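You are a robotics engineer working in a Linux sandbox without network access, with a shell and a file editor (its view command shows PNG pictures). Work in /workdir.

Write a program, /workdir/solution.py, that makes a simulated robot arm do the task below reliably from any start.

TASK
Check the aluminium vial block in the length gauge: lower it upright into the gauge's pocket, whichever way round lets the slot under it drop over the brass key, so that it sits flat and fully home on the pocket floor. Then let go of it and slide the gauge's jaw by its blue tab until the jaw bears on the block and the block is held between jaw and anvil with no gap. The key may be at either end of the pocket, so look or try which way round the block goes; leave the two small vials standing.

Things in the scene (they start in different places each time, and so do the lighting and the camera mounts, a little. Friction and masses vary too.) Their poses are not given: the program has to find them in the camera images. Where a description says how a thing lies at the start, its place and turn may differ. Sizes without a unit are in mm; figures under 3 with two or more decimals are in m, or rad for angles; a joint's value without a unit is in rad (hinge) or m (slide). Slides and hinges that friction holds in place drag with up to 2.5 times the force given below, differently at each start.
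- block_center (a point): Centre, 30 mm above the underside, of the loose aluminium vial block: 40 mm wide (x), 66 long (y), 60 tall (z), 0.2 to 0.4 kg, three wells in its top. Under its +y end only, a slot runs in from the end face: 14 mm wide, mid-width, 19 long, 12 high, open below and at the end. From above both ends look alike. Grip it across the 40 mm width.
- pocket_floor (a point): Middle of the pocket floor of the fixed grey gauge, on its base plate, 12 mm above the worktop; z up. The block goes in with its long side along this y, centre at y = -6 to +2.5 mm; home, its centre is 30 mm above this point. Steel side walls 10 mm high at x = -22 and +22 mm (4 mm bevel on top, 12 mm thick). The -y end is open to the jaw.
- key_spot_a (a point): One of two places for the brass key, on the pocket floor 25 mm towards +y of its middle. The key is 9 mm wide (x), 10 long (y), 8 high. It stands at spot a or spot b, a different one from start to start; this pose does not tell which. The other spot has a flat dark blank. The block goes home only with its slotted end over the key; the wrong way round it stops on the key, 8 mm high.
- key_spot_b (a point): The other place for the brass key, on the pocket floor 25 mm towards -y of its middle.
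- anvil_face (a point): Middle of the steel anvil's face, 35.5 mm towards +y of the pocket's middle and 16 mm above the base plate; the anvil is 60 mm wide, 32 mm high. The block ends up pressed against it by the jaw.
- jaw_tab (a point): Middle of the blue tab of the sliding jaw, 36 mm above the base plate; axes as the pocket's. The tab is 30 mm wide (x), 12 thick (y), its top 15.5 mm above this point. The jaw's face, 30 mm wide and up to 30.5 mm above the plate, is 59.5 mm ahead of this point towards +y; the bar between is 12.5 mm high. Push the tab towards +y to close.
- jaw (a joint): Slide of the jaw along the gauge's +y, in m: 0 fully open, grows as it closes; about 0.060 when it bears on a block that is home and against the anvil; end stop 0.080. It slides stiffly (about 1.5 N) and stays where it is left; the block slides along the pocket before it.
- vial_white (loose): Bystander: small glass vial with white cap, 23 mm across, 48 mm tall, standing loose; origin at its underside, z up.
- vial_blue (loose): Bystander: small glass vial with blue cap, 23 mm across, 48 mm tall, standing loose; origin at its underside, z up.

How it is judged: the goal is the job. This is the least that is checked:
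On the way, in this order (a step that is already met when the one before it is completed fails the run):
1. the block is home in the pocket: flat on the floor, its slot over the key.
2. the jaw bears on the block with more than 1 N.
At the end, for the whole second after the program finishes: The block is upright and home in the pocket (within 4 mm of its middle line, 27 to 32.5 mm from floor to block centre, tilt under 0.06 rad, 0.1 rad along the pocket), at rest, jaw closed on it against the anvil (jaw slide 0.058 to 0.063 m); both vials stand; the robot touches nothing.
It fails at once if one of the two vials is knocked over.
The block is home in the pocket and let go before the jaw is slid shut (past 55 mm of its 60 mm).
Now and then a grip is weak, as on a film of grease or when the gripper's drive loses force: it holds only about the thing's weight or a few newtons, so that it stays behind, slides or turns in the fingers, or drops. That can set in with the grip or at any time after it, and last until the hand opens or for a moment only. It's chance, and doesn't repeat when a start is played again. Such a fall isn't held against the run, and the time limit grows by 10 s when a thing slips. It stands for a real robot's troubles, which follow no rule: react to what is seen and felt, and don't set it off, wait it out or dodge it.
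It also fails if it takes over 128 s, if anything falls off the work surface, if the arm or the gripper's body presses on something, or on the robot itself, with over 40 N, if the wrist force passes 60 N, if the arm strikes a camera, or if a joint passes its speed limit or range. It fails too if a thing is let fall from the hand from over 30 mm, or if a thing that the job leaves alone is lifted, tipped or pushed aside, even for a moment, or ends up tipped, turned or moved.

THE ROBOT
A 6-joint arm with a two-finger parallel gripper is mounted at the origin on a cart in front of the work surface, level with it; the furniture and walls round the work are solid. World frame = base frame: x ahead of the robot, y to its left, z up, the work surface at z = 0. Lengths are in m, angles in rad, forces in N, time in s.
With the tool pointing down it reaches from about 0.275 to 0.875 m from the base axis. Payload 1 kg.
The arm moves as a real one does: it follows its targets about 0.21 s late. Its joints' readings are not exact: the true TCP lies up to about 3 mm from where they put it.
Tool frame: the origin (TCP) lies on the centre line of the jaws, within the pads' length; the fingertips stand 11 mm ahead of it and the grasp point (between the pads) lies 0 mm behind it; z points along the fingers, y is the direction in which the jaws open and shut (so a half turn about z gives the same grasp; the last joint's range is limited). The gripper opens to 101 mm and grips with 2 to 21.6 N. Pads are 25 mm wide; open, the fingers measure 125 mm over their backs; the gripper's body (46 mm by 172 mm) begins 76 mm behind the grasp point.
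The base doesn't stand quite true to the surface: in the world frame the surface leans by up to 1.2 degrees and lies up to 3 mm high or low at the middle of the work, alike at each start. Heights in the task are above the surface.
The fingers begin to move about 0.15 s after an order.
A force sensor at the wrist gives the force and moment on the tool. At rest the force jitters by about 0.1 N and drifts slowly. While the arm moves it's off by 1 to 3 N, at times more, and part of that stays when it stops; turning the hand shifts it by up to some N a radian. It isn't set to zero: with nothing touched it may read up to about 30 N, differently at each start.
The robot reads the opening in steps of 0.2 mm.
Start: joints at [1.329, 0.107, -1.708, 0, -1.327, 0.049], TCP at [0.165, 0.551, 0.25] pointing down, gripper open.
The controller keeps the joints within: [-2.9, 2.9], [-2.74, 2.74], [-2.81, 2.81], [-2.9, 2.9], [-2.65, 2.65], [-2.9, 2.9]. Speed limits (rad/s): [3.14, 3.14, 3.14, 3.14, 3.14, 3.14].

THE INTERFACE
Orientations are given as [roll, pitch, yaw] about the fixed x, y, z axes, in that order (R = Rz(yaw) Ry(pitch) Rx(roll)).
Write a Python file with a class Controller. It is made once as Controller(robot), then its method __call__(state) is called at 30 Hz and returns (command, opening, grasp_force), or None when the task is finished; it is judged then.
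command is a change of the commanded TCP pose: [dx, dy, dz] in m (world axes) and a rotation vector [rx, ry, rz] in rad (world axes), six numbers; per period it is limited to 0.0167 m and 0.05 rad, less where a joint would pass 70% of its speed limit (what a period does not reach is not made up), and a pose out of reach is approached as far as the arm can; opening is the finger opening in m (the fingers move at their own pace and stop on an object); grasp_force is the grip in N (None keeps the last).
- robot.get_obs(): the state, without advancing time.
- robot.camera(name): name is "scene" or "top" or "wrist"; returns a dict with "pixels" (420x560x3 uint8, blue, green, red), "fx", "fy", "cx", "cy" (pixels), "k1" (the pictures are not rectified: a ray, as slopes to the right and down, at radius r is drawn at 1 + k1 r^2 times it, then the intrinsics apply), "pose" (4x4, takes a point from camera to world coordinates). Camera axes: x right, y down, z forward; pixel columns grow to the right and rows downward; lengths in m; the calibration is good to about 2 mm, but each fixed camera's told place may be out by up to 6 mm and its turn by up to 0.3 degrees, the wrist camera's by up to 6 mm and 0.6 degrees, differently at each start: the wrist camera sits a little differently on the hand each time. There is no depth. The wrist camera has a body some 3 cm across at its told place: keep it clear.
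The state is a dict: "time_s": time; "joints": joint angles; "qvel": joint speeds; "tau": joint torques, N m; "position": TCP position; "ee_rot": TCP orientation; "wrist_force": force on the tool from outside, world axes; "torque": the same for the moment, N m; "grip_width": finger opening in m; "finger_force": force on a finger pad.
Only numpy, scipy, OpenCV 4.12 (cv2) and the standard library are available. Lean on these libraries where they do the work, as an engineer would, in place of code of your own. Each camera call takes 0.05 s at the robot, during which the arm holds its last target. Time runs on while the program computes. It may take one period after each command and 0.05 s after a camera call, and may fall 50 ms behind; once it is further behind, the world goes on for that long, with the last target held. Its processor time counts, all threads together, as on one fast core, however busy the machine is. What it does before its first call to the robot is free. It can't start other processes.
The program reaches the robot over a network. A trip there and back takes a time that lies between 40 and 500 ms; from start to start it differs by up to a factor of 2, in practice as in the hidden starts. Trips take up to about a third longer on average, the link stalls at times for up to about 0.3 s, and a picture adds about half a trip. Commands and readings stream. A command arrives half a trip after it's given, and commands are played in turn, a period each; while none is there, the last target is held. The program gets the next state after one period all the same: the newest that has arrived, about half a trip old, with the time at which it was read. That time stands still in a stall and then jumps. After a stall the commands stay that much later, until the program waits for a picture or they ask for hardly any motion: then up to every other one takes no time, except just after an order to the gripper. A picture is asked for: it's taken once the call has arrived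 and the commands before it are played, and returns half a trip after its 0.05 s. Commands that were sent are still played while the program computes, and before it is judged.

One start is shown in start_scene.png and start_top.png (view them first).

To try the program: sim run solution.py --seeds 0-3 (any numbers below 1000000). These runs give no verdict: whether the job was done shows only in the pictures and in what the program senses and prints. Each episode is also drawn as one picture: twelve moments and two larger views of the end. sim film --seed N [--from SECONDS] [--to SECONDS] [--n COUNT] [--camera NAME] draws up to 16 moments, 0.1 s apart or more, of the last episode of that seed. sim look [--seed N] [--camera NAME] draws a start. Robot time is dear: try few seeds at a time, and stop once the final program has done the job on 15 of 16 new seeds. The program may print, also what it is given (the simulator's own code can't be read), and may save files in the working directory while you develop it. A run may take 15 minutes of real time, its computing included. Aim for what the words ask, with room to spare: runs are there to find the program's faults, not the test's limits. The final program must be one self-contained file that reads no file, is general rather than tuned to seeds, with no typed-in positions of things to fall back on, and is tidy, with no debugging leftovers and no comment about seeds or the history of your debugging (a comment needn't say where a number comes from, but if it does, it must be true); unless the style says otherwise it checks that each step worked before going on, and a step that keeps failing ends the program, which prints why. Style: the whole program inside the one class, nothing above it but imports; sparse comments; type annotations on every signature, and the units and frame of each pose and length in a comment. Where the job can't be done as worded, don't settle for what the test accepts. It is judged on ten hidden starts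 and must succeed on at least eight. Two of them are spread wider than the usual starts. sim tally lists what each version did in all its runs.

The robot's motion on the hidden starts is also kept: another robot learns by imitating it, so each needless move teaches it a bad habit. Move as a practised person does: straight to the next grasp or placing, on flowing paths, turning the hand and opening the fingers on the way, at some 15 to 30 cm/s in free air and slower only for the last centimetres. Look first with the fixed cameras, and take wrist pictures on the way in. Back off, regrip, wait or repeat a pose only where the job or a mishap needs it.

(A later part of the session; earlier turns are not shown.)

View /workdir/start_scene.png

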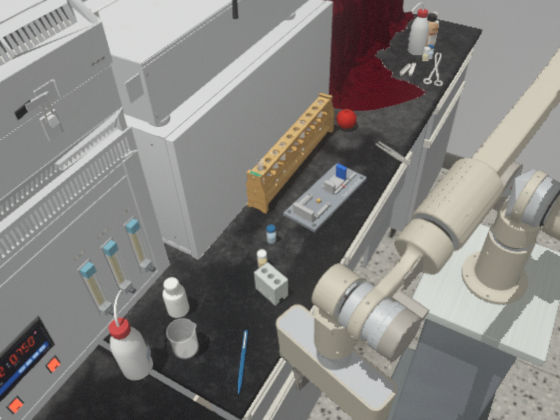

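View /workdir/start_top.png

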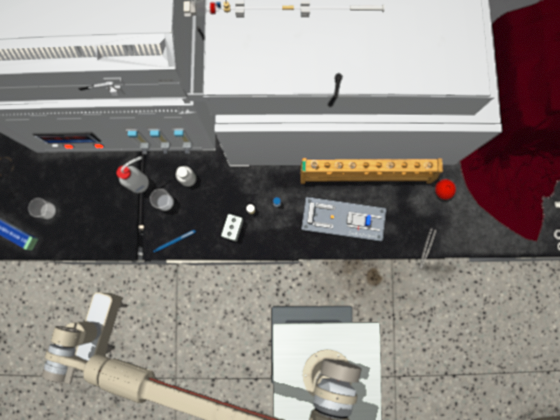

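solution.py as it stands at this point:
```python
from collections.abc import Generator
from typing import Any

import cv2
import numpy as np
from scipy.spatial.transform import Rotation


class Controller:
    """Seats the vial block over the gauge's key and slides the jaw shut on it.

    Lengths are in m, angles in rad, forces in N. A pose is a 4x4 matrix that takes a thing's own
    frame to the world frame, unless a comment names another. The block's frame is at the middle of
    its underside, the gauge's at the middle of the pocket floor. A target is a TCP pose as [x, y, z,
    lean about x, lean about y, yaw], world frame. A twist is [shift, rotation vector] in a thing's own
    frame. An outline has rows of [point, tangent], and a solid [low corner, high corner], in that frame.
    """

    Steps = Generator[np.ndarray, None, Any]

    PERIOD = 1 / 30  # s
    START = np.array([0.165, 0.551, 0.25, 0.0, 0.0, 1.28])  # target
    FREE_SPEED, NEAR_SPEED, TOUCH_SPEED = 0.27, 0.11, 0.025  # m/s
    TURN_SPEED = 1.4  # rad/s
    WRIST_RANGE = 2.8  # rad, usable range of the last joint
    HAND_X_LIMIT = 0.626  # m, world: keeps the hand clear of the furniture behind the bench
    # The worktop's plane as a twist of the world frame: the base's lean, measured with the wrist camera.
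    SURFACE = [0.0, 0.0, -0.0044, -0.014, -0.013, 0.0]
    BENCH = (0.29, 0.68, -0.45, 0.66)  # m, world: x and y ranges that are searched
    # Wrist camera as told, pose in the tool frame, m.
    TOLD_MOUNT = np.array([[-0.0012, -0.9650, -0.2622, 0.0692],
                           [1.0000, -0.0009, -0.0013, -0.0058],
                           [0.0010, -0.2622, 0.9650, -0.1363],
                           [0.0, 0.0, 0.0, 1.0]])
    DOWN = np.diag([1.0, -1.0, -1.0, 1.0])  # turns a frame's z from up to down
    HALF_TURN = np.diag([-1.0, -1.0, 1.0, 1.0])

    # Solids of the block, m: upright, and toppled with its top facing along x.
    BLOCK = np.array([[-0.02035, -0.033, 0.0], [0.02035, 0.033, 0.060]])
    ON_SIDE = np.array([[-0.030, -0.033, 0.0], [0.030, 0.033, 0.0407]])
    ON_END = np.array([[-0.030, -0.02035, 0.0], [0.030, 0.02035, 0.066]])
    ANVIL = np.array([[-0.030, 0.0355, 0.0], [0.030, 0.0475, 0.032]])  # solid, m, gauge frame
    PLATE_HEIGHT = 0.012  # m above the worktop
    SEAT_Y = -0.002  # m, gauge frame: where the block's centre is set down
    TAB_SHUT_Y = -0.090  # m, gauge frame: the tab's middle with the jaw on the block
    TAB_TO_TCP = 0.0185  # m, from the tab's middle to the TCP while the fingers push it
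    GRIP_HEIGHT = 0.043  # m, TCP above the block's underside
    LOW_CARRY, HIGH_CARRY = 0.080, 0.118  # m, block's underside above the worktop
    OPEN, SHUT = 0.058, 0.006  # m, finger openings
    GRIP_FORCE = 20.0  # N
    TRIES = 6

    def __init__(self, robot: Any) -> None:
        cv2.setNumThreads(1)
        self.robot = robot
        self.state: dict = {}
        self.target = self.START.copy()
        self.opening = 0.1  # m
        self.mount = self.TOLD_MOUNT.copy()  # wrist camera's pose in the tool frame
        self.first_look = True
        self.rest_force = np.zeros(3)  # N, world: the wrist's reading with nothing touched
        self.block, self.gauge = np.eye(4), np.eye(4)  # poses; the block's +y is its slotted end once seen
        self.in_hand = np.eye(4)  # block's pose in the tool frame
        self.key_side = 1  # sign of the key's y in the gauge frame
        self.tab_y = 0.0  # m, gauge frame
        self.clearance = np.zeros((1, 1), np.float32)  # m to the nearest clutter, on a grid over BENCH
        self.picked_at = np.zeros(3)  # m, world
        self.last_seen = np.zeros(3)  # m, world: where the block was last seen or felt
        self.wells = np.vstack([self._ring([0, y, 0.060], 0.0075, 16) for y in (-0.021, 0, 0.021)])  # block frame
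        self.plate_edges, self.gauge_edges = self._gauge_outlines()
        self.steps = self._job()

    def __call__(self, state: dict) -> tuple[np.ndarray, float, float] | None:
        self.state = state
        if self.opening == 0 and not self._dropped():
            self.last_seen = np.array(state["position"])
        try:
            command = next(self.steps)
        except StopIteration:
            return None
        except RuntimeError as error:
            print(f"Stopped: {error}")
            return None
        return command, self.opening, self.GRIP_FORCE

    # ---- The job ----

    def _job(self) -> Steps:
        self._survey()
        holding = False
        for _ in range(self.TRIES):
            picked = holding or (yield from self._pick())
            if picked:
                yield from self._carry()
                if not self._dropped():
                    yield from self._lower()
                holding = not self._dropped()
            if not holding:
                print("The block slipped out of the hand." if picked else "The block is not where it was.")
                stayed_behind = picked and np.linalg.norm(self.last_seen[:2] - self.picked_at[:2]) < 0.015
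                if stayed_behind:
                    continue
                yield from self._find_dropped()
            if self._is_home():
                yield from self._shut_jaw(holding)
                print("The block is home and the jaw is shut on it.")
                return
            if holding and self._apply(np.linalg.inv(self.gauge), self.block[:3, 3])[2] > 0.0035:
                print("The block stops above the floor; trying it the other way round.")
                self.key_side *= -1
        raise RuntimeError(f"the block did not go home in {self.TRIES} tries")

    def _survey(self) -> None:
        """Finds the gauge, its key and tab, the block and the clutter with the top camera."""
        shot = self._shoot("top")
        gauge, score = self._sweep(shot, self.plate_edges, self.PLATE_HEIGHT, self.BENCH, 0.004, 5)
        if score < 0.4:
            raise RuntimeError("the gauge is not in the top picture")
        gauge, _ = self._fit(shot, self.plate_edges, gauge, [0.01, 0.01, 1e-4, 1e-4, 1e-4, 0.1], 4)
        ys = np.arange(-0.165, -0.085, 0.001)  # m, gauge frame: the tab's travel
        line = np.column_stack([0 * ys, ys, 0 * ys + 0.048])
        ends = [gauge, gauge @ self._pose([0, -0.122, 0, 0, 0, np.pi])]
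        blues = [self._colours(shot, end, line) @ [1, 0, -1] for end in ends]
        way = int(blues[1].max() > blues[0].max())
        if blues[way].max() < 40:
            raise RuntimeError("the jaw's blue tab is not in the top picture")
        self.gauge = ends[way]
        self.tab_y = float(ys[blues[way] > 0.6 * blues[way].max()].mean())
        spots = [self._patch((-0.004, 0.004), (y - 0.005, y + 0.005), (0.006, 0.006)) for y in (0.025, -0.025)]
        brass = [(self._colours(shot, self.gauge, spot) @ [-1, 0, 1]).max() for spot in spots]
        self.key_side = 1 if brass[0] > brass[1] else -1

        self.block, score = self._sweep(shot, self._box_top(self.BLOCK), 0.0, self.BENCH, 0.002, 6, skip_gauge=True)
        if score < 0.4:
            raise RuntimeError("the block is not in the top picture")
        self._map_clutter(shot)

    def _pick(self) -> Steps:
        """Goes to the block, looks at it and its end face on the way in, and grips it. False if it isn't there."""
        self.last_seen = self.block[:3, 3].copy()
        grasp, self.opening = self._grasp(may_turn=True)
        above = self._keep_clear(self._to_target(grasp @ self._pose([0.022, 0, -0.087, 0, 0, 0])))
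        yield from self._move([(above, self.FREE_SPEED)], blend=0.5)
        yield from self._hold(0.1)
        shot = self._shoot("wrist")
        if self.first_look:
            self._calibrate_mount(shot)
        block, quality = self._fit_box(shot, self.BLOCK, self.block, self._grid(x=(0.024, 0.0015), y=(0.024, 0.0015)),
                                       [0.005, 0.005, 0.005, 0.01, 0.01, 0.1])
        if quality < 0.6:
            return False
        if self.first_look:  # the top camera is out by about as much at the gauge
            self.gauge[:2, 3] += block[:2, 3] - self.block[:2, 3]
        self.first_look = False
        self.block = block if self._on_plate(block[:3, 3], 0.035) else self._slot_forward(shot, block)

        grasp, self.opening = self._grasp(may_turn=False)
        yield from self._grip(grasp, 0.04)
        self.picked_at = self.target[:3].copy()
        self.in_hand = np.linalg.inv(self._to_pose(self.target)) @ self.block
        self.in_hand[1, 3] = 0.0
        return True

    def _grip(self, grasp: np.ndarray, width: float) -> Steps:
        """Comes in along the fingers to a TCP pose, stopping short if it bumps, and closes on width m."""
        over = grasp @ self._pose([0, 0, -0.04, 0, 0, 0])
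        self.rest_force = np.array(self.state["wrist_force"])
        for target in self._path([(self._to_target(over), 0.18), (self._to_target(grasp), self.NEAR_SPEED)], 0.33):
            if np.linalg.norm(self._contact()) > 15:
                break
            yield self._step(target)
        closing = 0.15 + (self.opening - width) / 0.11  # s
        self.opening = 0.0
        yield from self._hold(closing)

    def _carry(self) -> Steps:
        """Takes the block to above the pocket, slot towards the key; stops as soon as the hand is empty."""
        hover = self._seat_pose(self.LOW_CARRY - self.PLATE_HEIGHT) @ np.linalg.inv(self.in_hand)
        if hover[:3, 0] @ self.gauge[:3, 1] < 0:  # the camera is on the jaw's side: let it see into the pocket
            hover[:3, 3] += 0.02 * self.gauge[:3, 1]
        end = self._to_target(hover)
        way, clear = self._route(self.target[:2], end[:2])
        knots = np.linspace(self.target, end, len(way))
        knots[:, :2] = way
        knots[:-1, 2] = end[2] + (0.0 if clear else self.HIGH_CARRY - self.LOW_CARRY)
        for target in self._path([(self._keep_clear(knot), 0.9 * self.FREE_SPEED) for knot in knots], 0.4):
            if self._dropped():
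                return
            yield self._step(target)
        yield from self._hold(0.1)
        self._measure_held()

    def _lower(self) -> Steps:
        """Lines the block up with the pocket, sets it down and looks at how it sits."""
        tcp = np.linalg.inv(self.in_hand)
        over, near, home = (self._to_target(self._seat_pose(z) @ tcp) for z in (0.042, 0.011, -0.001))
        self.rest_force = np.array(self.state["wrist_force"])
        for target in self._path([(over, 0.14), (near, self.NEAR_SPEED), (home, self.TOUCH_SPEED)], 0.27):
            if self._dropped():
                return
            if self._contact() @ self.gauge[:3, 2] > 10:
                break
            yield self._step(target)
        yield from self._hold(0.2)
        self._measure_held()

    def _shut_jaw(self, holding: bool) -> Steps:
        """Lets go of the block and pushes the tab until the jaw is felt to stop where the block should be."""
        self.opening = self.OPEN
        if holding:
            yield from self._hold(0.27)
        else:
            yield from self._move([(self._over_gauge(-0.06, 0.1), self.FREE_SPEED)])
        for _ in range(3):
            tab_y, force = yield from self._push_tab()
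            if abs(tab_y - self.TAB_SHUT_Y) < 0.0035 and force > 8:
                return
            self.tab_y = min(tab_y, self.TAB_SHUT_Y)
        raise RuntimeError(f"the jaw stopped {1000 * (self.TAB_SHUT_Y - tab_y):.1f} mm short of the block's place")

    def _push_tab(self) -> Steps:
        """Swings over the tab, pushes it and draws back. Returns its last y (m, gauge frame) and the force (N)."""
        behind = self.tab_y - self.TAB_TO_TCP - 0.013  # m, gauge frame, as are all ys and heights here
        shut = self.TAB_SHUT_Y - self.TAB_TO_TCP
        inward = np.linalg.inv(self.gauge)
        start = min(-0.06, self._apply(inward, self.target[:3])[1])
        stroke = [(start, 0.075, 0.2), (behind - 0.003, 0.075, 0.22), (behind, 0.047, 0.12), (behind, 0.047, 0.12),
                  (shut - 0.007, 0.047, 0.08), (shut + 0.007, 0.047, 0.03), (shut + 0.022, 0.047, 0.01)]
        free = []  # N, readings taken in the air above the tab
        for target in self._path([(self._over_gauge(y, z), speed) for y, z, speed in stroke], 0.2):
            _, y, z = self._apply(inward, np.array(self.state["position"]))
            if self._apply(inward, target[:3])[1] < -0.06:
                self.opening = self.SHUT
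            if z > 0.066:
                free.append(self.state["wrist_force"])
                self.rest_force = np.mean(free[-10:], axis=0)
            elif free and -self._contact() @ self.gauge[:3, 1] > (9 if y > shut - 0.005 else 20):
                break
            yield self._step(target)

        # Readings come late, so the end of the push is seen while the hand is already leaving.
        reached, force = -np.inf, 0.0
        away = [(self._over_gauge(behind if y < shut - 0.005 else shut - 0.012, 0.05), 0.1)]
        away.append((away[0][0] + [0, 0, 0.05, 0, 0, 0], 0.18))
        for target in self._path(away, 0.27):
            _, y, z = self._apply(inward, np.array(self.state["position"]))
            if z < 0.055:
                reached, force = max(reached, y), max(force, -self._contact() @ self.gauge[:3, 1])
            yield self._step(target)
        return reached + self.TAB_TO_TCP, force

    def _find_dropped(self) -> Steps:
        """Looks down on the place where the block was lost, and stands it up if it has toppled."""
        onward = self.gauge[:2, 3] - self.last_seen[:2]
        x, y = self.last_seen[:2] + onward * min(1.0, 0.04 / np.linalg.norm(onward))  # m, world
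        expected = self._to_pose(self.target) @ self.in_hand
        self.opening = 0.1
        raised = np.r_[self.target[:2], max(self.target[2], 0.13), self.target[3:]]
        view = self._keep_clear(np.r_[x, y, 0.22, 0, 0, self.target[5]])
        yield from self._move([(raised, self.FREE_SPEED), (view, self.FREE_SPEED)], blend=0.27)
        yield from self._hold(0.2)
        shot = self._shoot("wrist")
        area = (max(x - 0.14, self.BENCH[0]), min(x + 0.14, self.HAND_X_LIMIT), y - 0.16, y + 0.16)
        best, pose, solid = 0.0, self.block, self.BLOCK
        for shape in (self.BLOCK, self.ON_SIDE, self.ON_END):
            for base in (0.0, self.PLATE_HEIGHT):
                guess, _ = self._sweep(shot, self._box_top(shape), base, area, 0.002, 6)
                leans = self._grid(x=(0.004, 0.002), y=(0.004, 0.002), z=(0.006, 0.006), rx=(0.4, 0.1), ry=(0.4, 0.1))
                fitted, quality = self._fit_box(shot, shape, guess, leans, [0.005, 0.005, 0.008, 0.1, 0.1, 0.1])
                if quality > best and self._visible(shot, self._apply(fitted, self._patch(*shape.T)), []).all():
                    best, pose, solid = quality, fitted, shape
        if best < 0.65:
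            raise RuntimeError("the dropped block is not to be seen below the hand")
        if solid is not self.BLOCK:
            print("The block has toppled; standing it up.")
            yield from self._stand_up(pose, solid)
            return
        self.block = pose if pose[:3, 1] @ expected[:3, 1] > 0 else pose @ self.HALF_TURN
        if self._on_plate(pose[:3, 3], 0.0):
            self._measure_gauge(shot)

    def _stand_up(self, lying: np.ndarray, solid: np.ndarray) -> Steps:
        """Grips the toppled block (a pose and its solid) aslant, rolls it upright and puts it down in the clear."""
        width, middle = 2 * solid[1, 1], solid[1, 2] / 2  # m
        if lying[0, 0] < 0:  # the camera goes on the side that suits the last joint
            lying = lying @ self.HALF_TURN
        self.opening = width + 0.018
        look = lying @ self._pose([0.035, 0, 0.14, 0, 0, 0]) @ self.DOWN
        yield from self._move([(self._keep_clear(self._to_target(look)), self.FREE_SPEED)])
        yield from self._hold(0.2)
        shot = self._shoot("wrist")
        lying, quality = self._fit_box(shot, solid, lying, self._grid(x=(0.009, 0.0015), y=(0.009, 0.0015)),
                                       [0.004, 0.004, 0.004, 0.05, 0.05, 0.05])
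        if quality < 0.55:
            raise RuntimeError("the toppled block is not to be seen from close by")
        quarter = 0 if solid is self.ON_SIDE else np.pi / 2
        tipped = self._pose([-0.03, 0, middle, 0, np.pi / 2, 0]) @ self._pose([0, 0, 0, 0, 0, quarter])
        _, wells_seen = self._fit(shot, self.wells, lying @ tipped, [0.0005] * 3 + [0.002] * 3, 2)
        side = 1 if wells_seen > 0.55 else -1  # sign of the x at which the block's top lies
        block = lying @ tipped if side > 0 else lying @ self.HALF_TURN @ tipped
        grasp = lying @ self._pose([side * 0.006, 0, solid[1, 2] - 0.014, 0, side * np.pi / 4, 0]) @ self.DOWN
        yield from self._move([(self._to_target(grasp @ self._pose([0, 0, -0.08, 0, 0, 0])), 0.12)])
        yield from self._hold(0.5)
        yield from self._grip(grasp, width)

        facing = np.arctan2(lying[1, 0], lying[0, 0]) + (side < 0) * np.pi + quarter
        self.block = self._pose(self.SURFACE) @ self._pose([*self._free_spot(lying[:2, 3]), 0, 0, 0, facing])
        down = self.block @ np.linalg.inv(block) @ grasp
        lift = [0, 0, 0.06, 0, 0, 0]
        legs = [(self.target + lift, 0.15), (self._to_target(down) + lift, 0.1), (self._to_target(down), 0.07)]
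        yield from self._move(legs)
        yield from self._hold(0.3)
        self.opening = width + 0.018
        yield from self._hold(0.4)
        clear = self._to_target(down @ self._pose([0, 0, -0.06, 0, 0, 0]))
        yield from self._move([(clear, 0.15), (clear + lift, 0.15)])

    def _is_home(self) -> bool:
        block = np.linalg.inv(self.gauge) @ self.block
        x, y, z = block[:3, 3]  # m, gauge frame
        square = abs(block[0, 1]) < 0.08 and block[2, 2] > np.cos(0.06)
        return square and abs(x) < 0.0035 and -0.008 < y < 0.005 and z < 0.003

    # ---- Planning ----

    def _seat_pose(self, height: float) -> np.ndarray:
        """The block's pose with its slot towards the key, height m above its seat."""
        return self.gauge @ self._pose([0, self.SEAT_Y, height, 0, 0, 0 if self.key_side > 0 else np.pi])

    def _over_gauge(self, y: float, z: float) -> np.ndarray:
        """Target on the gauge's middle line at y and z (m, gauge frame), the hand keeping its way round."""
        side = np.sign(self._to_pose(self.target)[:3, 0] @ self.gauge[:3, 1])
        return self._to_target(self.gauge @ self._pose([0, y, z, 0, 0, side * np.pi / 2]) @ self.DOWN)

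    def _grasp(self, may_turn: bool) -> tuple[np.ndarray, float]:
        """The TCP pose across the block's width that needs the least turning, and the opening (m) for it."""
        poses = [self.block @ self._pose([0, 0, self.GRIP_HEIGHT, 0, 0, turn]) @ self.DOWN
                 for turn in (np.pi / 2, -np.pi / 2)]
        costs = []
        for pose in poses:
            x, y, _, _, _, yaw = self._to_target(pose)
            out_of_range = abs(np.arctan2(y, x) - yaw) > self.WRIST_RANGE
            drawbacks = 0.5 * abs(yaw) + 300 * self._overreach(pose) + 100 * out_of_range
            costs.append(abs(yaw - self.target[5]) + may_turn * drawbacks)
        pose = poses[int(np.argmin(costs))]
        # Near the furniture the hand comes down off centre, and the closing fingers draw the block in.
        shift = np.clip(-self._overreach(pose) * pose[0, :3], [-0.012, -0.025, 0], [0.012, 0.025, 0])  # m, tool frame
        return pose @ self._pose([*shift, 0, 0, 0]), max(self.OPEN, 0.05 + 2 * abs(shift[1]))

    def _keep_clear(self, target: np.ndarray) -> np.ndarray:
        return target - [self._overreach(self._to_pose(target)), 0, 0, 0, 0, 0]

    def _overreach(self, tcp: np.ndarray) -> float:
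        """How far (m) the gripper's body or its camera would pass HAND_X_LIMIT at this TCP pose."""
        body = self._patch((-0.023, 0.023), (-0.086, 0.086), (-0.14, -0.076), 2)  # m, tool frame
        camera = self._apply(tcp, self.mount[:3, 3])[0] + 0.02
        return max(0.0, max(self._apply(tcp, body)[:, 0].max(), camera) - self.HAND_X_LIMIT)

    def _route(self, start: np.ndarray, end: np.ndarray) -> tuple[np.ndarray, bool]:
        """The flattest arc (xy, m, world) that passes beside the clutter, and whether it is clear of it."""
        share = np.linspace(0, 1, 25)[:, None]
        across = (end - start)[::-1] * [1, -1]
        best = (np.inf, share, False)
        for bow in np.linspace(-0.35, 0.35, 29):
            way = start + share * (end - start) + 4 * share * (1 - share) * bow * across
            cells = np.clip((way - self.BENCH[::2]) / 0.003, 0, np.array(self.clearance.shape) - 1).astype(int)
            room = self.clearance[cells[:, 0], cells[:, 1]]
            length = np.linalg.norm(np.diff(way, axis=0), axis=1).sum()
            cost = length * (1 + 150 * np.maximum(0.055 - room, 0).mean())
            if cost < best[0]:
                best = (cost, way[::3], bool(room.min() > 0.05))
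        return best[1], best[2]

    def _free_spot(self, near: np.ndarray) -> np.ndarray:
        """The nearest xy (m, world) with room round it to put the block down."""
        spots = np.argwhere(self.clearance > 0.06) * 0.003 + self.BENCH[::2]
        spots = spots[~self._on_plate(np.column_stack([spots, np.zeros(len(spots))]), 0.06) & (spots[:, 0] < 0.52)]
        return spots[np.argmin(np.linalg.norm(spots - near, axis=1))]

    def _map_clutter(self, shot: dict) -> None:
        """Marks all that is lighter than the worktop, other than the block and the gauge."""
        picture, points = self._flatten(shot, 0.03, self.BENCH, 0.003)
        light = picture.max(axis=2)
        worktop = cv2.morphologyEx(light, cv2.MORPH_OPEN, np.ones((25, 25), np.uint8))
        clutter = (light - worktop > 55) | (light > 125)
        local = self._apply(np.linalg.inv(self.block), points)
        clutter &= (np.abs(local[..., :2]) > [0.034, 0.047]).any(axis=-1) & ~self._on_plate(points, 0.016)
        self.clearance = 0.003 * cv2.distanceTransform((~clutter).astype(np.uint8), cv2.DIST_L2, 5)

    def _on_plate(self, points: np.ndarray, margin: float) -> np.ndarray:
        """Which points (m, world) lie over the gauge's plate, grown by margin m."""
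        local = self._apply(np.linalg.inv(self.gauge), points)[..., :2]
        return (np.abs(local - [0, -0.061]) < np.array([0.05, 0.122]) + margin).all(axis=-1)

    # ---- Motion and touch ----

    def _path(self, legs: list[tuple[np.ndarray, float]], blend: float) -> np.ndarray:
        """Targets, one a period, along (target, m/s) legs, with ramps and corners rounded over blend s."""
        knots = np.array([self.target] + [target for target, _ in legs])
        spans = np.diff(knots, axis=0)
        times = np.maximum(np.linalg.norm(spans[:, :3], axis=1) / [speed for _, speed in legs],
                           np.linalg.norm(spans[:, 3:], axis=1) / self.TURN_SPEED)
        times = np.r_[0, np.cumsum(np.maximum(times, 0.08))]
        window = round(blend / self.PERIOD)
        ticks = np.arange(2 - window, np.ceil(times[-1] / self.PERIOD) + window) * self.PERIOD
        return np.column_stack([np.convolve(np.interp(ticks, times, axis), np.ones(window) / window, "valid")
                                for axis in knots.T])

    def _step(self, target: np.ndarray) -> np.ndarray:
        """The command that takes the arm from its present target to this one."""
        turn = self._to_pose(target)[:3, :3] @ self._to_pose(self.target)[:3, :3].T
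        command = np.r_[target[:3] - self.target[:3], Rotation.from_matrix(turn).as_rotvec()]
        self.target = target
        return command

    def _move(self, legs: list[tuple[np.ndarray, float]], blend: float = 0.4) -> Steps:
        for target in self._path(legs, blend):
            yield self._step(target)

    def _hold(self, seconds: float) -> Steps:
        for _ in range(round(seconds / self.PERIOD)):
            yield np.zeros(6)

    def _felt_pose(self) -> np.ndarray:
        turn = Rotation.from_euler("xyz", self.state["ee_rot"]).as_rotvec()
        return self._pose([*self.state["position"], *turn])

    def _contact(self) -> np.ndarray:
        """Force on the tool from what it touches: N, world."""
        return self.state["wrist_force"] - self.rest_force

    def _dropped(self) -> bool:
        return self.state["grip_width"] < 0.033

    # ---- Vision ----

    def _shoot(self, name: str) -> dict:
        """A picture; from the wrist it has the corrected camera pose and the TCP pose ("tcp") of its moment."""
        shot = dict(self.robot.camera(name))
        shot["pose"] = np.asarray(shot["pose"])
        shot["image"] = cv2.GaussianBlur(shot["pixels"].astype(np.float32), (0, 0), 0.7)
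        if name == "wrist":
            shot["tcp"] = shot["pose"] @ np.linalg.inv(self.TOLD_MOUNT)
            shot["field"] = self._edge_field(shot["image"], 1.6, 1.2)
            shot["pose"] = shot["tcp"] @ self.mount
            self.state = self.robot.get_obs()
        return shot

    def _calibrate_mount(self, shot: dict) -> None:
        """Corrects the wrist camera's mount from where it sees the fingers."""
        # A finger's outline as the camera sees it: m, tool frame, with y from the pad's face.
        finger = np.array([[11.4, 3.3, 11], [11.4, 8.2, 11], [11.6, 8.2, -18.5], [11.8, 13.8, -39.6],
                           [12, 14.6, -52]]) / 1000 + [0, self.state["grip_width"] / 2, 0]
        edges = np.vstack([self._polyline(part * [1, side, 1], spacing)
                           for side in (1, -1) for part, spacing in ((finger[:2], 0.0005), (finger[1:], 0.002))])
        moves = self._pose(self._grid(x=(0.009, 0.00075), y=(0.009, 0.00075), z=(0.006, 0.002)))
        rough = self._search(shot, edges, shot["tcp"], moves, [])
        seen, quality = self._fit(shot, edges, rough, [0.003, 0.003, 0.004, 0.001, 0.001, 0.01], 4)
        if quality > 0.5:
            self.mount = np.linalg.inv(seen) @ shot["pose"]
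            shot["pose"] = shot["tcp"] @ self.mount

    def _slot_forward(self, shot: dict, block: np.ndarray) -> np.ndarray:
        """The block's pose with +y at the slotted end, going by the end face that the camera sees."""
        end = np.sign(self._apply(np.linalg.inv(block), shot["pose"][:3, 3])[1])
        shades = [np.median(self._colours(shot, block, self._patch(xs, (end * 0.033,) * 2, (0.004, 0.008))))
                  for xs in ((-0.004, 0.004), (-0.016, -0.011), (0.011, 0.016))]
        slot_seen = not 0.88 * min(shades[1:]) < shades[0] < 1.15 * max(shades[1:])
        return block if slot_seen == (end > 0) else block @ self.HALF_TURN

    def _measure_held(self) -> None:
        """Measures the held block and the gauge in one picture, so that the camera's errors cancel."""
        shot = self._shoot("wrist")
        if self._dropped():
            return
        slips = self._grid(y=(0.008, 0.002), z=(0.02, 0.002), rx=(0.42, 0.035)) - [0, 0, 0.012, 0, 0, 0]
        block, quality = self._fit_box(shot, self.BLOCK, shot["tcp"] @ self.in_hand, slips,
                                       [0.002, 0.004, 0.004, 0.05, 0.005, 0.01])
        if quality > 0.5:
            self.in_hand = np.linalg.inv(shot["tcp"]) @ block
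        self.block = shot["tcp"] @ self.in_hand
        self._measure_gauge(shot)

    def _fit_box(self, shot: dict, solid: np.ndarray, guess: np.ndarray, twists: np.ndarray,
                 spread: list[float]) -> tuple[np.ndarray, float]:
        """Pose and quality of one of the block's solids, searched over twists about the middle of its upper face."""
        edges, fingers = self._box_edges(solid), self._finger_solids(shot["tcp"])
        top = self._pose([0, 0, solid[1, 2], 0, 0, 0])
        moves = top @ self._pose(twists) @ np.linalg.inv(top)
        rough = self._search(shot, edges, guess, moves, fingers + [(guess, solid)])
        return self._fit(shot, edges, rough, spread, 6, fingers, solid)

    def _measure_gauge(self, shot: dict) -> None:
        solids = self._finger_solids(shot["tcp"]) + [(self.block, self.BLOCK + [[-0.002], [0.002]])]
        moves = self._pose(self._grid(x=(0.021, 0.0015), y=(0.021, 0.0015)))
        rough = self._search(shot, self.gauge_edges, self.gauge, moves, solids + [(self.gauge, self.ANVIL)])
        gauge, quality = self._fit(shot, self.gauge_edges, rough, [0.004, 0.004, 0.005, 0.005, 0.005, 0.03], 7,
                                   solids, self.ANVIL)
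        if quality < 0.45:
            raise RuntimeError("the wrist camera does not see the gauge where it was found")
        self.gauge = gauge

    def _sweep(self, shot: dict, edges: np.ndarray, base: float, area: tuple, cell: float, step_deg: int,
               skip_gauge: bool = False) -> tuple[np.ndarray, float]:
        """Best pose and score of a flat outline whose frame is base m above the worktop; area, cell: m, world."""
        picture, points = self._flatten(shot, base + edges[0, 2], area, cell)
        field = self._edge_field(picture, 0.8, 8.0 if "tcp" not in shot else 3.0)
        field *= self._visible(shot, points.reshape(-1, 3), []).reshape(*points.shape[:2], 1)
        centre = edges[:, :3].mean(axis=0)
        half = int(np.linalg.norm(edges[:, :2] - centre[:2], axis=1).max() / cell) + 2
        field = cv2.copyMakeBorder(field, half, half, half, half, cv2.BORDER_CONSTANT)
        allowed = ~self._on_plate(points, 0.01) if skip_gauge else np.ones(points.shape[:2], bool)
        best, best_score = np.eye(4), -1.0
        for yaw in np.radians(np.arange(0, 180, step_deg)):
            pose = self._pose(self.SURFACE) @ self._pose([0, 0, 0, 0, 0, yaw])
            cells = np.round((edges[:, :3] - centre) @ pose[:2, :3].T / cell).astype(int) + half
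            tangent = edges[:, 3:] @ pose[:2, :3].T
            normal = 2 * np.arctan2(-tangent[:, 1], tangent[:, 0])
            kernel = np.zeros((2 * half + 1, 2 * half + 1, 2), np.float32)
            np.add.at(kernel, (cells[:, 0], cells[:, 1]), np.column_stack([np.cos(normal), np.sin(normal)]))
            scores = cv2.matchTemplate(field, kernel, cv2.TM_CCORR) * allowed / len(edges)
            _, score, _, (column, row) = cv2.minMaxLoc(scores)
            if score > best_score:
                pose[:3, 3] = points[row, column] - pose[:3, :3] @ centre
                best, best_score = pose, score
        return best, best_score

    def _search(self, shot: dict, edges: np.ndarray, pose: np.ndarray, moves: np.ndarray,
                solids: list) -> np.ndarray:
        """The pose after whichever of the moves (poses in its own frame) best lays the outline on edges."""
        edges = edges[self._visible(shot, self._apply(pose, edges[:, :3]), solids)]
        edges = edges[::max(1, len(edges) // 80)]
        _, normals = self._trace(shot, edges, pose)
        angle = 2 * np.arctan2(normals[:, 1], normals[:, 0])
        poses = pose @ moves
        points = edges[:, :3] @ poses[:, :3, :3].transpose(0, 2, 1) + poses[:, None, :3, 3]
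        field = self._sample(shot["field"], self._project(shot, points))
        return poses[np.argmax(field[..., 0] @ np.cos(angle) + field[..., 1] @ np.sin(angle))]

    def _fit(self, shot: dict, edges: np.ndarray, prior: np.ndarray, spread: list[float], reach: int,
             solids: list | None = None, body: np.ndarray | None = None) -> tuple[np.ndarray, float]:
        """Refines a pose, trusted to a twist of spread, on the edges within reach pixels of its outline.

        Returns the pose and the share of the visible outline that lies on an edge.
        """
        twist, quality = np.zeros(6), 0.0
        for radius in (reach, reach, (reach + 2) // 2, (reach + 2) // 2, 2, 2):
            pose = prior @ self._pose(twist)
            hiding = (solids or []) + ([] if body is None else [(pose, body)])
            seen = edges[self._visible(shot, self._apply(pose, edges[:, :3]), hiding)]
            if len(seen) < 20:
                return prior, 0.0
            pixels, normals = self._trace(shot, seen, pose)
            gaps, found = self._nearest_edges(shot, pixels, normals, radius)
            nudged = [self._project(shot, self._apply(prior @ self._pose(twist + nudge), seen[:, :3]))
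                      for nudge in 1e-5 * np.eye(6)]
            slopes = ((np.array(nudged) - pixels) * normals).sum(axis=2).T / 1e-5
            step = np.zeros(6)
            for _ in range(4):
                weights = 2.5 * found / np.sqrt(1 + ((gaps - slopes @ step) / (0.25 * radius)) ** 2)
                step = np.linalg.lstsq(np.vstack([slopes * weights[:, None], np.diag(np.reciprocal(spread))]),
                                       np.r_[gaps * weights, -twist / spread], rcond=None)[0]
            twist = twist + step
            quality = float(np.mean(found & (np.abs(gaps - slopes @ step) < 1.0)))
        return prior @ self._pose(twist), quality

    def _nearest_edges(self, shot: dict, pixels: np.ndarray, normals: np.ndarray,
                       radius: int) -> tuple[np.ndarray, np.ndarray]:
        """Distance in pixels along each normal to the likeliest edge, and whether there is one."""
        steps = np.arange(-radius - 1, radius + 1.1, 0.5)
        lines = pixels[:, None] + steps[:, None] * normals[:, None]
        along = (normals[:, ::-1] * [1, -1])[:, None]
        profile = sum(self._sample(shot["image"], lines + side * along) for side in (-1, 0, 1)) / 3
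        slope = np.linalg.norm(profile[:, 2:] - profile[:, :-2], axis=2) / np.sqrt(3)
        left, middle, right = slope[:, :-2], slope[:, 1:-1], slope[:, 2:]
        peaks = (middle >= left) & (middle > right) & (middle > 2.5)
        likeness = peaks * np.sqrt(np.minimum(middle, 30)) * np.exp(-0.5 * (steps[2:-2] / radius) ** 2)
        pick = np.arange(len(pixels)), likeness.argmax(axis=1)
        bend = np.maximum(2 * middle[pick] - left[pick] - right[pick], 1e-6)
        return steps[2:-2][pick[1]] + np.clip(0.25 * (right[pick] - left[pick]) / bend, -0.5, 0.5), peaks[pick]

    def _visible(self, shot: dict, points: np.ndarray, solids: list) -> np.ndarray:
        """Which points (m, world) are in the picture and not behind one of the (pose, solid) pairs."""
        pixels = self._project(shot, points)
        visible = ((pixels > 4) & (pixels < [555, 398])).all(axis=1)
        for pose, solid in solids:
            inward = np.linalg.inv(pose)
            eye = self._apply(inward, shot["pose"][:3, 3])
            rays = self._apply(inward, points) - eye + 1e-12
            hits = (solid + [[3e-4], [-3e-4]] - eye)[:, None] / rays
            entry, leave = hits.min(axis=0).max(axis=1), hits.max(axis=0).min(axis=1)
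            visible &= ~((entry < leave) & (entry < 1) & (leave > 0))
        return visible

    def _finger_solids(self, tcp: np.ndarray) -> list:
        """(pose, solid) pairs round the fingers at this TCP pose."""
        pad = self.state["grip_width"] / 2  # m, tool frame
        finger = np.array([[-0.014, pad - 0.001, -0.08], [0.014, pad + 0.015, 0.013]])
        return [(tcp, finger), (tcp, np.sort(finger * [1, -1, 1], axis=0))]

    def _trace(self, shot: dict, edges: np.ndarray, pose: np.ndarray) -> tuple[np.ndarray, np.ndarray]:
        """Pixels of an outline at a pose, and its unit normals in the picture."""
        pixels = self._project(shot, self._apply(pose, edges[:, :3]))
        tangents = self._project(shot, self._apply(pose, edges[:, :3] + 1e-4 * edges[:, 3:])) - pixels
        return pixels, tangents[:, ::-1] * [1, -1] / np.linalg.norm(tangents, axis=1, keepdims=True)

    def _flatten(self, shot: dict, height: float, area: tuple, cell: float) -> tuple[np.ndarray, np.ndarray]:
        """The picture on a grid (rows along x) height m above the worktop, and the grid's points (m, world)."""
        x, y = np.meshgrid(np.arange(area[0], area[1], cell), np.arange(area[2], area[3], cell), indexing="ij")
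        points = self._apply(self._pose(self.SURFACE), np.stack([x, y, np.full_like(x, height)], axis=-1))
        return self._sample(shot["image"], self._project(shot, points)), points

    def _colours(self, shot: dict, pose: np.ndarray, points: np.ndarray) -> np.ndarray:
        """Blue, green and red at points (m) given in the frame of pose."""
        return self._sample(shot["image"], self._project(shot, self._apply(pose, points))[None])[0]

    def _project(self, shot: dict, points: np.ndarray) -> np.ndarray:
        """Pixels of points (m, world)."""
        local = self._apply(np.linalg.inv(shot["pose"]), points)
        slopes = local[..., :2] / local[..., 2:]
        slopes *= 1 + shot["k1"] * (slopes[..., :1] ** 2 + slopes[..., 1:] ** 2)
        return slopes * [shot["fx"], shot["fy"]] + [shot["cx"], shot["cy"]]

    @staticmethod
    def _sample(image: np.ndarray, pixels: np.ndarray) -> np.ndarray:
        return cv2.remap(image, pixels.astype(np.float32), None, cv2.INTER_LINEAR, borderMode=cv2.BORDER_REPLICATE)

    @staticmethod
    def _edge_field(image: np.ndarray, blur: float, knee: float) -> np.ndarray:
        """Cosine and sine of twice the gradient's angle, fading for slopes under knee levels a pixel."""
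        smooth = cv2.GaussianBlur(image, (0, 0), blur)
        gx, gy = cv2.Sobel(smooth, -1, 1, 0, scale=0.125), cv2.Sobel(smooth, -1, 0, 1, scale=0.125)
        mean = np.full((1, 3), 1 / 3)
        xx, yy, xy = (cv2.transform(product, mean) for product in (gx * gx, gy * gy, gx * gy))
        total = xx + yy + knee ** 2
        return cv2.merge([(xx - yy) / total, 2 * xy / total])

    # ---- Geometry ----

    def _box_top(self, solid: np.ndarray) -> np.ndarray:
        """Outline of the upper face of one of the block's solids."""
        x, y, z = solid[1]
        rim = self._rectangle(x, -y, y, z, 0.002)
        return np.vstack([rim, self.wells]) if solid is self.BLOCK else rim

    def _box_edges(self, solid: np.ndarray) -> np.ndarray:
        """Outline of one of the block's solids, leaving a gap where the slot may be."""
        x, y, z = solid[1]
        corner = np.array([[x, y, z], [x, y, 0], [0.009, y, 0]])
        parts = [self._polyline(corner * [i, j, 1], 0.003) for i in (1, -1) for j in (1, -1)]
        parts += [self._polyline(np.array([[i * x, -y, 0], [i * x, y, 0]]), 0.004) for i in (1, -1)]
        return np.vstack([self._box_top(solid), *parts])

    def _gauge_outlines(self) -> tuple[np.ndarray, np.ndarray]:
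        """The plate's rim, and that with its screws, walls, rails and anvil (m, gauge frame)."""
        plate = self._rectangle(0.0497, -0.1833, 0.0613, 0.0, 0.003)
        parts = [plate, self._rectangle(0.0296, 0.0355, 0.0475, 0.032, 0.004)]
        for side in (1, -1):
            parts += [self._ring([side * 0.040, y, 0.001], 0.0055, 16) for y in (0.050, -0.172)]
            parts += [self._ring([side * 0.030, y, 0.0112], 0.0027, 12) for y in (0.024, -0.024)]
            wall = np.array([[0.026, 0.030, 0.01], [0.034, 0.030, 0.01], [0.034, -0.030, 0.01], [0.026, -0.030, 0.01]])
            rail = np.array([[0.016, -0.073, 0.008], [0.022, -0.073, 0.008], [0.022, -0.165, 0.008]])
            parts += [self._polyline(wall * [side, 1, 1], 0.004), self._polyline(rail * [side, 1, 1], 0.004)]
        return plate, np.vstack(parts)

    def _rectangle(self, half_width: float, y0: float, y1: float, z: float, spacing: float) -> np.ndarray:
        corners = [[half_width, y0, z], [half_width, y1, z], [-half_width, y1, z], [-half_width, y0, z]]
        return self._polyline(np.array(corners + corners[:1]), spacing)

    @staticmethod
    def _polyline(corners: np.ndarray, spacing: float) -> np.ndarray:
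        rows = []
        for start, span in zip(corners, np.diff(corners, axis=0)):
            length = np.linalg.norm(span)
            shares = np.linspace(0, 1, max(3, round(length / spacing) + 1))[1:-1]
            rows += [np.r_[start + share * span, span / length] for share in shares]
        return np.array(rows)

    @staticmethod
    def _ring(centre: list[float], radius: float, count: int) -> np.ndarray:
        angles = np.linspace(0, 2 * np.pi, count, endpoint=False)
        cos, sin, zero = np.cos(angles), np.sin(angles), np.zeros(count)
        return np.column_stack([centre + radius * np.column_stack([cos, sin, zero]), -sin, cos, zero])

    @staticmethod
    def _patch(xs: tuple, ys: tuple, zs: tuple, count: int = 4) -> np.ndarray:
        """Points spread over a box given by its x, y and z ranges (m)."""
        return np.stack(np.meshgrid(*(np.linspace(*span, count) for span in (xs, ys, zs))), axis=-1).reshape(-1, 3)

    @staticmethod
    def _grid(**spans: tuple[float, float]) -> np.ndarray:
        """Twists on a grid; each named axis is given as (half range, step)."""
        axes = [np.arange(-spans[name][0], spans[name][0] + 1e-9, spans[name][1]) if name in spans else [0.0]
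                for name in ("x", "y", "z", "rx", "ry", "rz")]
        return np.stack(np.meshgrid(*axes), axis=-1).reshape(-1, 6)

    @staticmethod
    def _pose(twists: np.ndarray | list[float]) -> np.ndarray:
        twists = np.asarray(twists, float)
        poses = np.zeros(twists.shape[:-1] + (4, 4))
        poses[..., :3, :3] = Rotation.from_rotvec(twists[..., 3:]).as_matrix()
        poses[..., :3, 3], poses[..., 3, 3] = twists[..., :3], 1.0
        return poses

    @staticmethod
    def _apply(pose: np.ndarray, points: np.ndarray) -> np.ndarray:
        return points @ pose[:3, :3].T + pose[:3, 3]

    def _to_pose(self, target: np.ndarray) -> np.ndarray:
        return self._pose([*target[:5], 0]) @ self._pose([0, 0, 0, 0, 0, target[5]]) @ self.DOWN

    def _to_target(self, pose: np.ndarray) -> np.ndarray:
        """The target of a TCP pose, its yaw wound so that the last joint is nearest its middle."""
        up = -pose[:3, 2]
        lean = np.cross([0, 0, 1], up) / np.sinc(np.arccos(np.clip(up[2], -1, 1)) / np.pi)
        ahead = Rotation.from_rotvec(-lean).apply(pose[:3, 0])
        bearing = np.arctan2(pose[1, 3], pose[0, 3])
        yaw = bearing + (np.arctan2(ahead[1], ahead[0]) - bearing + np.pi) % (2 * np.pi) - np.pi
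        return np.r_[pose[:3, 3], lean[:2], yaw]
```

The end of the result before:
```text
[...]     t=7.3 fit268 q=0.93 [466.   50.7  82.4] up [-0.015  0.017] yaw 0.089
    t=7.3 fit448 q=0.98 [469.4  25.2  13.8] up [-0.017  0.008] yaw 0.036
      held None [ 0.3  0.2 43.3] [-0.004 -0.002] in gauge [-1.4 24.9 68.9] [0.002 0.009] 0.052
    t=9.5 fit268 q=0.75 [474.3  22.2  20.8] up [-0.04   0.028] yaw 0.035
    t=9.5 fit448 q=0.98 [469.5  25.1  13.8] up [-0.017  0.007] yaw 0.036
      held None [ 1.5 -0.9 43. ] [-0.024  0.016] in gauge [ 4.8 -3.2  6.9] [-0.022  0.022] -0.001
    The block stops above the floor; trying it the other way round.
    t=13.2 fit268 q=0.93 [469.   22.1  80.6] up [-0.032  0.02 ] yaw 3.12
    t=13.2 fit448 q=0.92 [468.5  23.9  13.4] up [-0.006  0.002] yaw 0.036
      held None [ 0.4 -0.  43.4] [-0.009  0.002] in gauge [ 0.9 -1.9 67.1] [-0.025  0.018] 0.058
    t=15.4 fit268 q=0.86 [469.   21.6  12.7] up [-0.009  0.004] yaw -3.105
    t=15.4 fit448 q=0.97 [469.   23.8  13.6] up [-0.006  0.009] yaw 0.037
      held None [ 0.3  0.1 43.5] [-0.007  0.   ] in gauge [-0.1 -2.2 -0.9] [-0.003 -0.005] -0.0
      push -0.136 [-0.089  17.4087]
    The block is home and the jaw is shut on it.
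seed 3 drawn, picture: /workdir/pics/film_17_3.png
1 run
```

```bash
cd /workdir; sim film --seed 10 --from 12.5 --to 17.5 --n 12
```

View /workdir/pics/film_16_10.png

```text
picture: /workdir/pics/part_0_10.png
```

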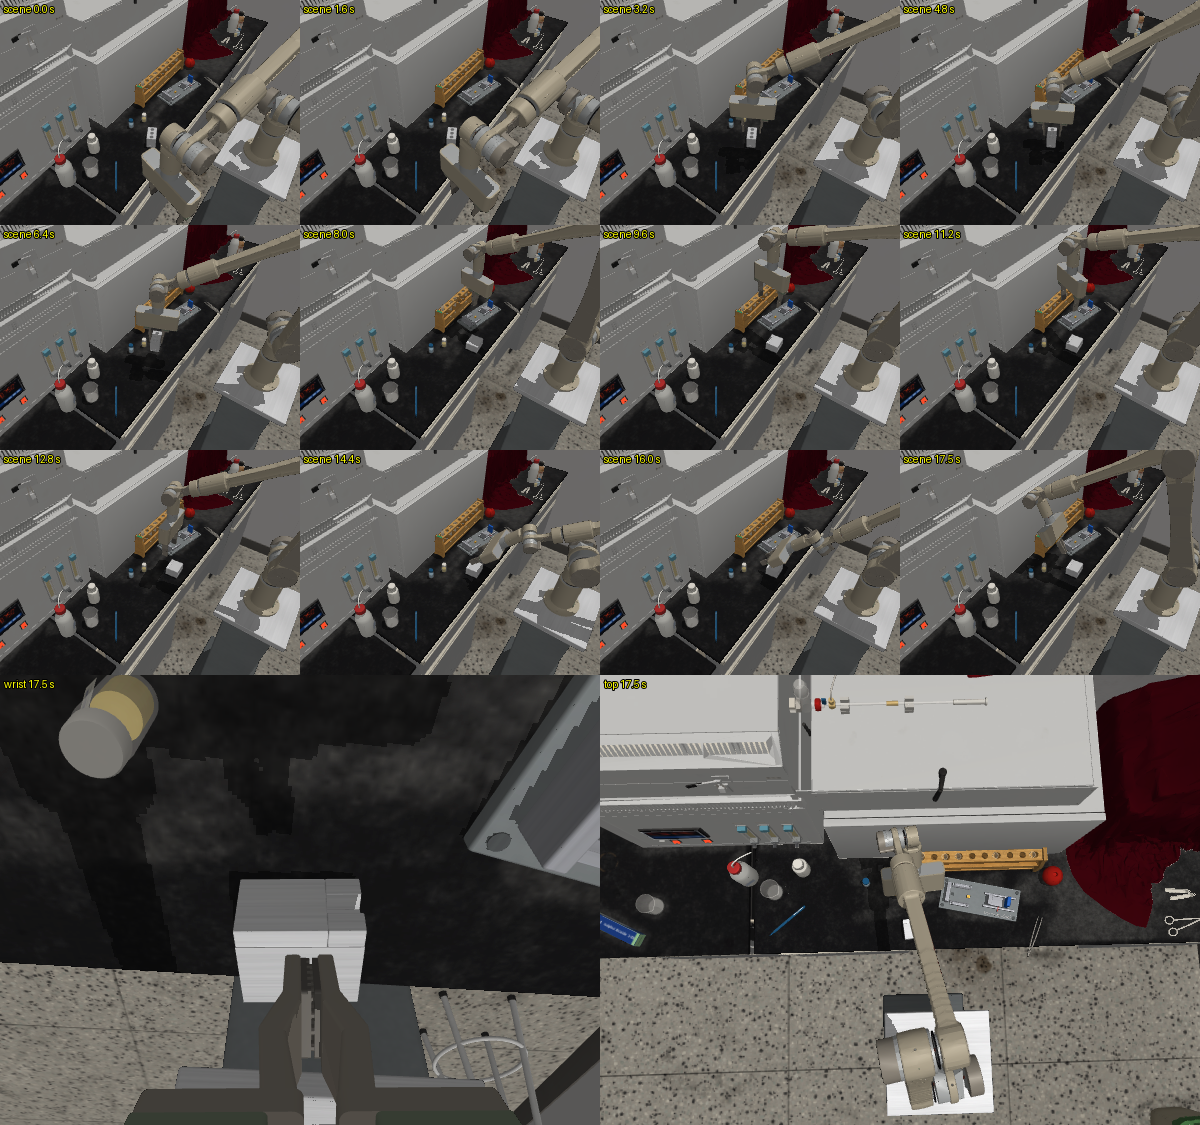

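```bash
cd /workdir; cat > ed.py <<'E'
s=open('solution.py').read()
def between(a,b,new):
    global s
    i=s.index(a);j=s.index(b,i);s=s[:i]+new+s[j:]
def rep(a,b):
    global s
    assert s.count(a)==1,(a,s.count(a));s=s.replace(a,b)
between("        side = 1 if wells_seen","    def _is_home(",'''        side = 1 if wells_seen > 0.55 else -1  # sign of the x at which the block's top lies
        block = tipped if side > 0 else self.HALF_TURN @ tipped  # pose in the frame of lying
        x, y = self._free_spot(lying[:2, 3])
        yaw = np.copysign(np.pi / 2, lying[1, 0])
        aligned = self._pose(self.SURFACE) @ self._pose([x, y, 0, 0, 0, yaw])
        self.block = aligned @ self._pose([0, 0, 0, 0, 0, quarter + (side < 0) * np.pi])

        # The hand only has room to lean along the bench, so the block is first laid that way.
        if abs(lying[0, 0]) > 0.3 or np.linalg.norm(aligned[:2, 3] - lying[:2, 3]) > 0.02:
            grasp = self._pose([0, 0, solid[1, 2] - 0.012, 0, 0, 0]) @ self.DOWN
            if not (yield from self._transfer(lying @ grasp, aligned @ grasp, width)):
                return
            lying = aligned
        grasp = self._pose([side * 0.008, 0, solid[1, 2] - 0.013, 0, side * np.pi / 4, 0]) @ self.DOWN
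        yield from self._transfer(lying @ grasp, self.block @ np.linalg.inv(block) @ grasp, width)

    def _transfer(self, grasp: np.ndarray, release: np.ndarray, width: float) -> Steps:
        """Grips width m at one TCP pose and lets go at another. False if the hand was empty on the way."""
        back, lift = self._pose([0, 0, -0.07, 0, 0, 0]), [0, 0, 0.06, 0, 0, 0]  # m: tool frame, world
        yield from self._move([(self._to_target(grasp @ back), 0.06)])
        yield from self._hold(0.8)
        yield from self._grip(grasp, width)
        down = self._to_target(release)
        for target in self._path([(self.target + lift, 0.12), (down + lift, 0.06), (down, 0.07)], 0.4):
            if self._dropped():
                break
            yield self._step(target)
        yield from self._hold(0.3)
        held = not self._dropped()
        self.opening = width + 0.018
        yield from self._hold(0.4)
        clear = self._to_target(self._to_pose(self.target) @ back)
        yield from self._move([(clear, 0.15), (np.r_[clear[:2], max(clear[2], 0.13), clear[3:]], 0.15)])
        return held

''')
rep('''np.linalg.norm(spans[:, 3:], axis=1) / self.TURN_SPEED)''','''np.linalg.norm(spans[:, 3:] * [2, 2, 1], axis=1) / self.TURN_SPEED)''')
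rep("TURN_SPEED = 1.4  # rad/s","TURN_SPEED = 1.4  # rad/s in yaw, and half of it in lean")
rep("self._to_target(grasp @ back), 0.06)","self._to_target(grasp @ back), 0.15)")
rep("(down + lift, 0.06)","(down + lift, 0.12)")
open('solution.py','w').write(s)
E
python3 ed.py; for t in mid:10 edge:12 over:13; do cat solution.py wrap.py f_${t%:*}.py > fault.py; sim run fault.py --seeds ${t#*:}; done
```

```text
seed 10: ran (19.94 s, 0.59 s of it while the program computed)
  peaks (forces smoothed over 0.04 s; joint_speed as a share of its limit): {'wrist_N': 16.66, 'joint_speed': 0.34}
  printed:
    tag 42058
    t=0.0 fit226 q=1.00 [ 478.  -201.8   16.7] up [-0.013  0.014] yaw 2.928
    t=3.5 fit76 q=0.87 [405.6 248.8 124.6] up [ 0.011 -0.016] yaw 2.079
    t=3.5 fit268 q=0.91 [423.  222.   -1.6] up [-0.013  0.026] yaw 0.497
      shades [179, 177, 179] mount [ 2.7 -2.1 -5.1] told [ 5.6 -1.  -2.2]
    The block slipped out of the hand.
    t=7.9 fit268 q=0.92 [419.7 219.9  -1.5] up [-0.013  0.027] yaw -2.646
      shades [183, 178, 180] mount [ 2.7 -2.1 -5.1] told [-6.7 -1.9  0.5]
    t=12.0 fit268 q=0.87 [498.7 -83.4  80.9] up [-0.013  0.001] yaw 2.942
    t=12.0 fit448 q=0.93 [503.1 -86.4  15.2] up [-0.01   0.003] yaw -0.222
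      held None [ 0.4 -0.1 44.2] [-0.014  0.001] in gauge [-4.2  1.9 65.8] [-0.003 -0.003] -0.022
    t=14.1 fit268 q=0.83 [502.5 -88.6  14.6] up [-0.009  0.006] yaw 2.92
    t=14.1 fit448 q=0.99 [503.5 -86.5  15. ] up [-0.01   0.001] yaw -0.222
      held None [ 0.3 -0.1 44.1] [-0.011  0.001] in gauge [-0.5 -2.3 -0.4] [-0.     0.005] 0.0
      push -0.141 [-0.0889 16.1586]
    The block is home and the jaw is shut on it.
seed 10 drawn, picture: /workdir/pics/film_18_10.png
1 run
seed 12: ran (43.33 s, 1.41 s of it while the program computed)
  peaks (forces smoothed over 0.04 s; joint_speed as a share of its limit): {'wrist_N': 18.33, 'joint_speed': 0.55}
  printed:
    tag 67136
    t=0.0 fit226 q=1.00 [437.7 -31.7  13.8] up [-0.013  0.014] yaw 2.944
    t=3.6 fit76 q=0.87 [498.1 336.5 130.9] up [ 0.01  -0.014] yaw 0.019
    t=3.6 fit268 q=0.91 [478.3 326.6  -3.1] up [-0.008  0.004] yaw 1.566
      shades [32, 111, 111] mount [-0.9  1.4  2.8] told [-5.1 -2.7 -1.2]
      held None [-0.  0. 43.] [0. 0.] in gauge [-28.2 243.5 -12.3] [ 0.007 -0.009] -0.982
    The block slipped out of the hand.
    t=9.2 fit268 q=0.48 [442.8 249.2 -27.5] up [ 0.062 -0.397] yaw 2.132
    t=9.2 fit268 q=0.39 [427.7 205.8  13.5] up [ 0.339 -0.041] yaw 2.111
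    t=9.2 fit228 q=0.94 [437.5 244.   -0.5] up [-0.018  0.004] yaw 0.49
    t=9.2 fit228 q=0.94 [437.5 244.   -0.5] up [-0.018  0.004] yaw 0.49
    t=9.2 fit222 q=0.53 [446.6 210.3  22.3] up [-0.051  0.094] yaw 2.022
    t=9.2 fit222 q=0.48 [434.5 229.7   0.7] up [ 0.185 -0.342] yaw 0.495
    The block has toppled; standing it up.
    t=12.8 fit228 q=1.00 [434.  244.3  -1.2] up [-0.011  0.007] yaw 0.492
    t=12.8 fit48 q=0.94 [407.4 230.1  19. ] up [0.882 0.472] yaw -0.462
    t=31.8 fit268 q=0.95 [432.9 243.8  -1.9] up [0.003 0.009] yaw 1.567
      shades [145, 145, 145] mount [-0.9  1.4  2.8] told [-1.8  0.7  0.7]
    t=35.5 fit268 q=1.00 [455.6  88.4  80.3] up [-0.015  0.002] yaw 2.886
    t=35.5 fit448 q=0.92 [460.1  83.   12.6] up [-0.009  0.009] yaw -0.206
      held None [ 0.5 -0.  43.6] [-0.01   0.002] in gauge [-4.8  3.9 67.8] [-0.004 -0.008] 0.05
    t=37.7 fit268 q=0.91 [459.4  81.   12.2] up [-0.008  0.009] yaw 2.935
    t=37.7 fit448 q=0.89 [460.8  82.9  12.5] up [-0.005  0.009] yaw -0.205
      held None [ 0.6 -0.  43.4] [-0.011  0.002] in gauge [-0.9 -2.1 -0.3] [-0.003 -0.001] 0.001
      push -0.128 [-0.0889 16.6844]
    The block is home and the jaw is shut on it.
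seed 12 drawn, picture: /workdir/pics/film_19_12.png
1 run
seed 13: ran (28.88 s, 1.81 s of it while the program computed)
  peaks (forces smoothed over 0.04 s; joint_speed as a share of its limit): {'wrist_N': 3.42, 'joint_speed': 0.46}
  printed:
    tag 24258
    t=0.0 fit226 q=1.00 [ 419.9 -208.2   16. ] up [-0.013  0.014] yaw 2.998
    t=3.7 fit76 q=0.88 [494.4 347.6 126.4] up [ 0.007 -0.018] yaw 2.173
    t=3.7 fit268 q=0.91 [509.5 318.6  -2.3] up [-0.019  0.019] yaw 0.588
      shades [64, 173, 173] mount [-4.3 -0.5  1.2] told [ 5.7 -4.7  0.8]
      held None [ 0.  0. 43.] [ 0. -0.] in gauge [ 16.9 418.4 -12.1] [-0.007  0.004] 0.668
    The block slipped out of the hand.
    t=11.0 fit268 q=0.59 [416.1 -81.6  -3.5] up [ 0.249 -0.202] yaw 3.04
    t=11.0 fit268 q=0.45 [426.4 -64.9   8.9] up [ 0.046 -0.483] yaw 3.133
    t=11.0 fit228 q=0.70 [422.  -88.3   5.5] up [-0.082  0.035] yaw 1.421
    t=11.0 fit228 q=0.72 [437.5 -83.8   7.7] up [ 0.163 -0.19 ] yaw 1.421
    t=11.0 fit222 q=0.80 [316.6  14.3  -6.9] up [ 0.226 -0.261] yaw 1.489
    t=11.0 fit222 q=0.53 [421.7 -94.9 -13.5] up [0.143 0.09 ] yaw 1.421
    The block has toppled; standing it up.
    t=15.5 fit222 q=0.57 [317.9   7.  -10.7] up [ 0.139 -0.26 ] yaw 1.521
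    t=15.5 fit48 q=0.10 [322.  -30.8  13. ] up [0.049 0.966] yaw 3.13
    t=22.3 fit268 q=0.14 [411.7  35.2  -1.9] up [-0.014  0.012] yaw -0.015
    The block is not where it was.
    t=24.1 fit268 q=0.40 [423.1 -58.3  16.6] up [ 0.03  -0.053] yaw 3.012
    t=24.1 fit268 q=0.39 [423.3 -58.3  16.1] up [ 0.029 -0.055] yaw 3.001
    t=24.1 fit228 q=0.73 [417.7 -50.3  33.5] up [-0.049 -0.202] yaw 2.99
    t=24.1 fit228 q=0.73 [417.6 -50.4  33.5] up [-0.048 -0.201] yaw 2.991
    t=24.1 fit222 q=0.56 [429.3 -72.3   2.9] up [-0.06  0.14] yaw 1.44
    t=24.1 fit222 q=0.46 [407.1 -51.7  20.1] up [ 0.262 -0.058] yaw 1.425
    The block has toppled; standing it up.
    t=27.3 fit228 q=0.35 [420.2 -33.2  50.3] up [-0.045 -0.429] yaw -0.25
    Stopped: the toppled block is not to be seen from close by
seed 13 drawn, picture: /workdir/pics/film_20_13.png
1 run
```

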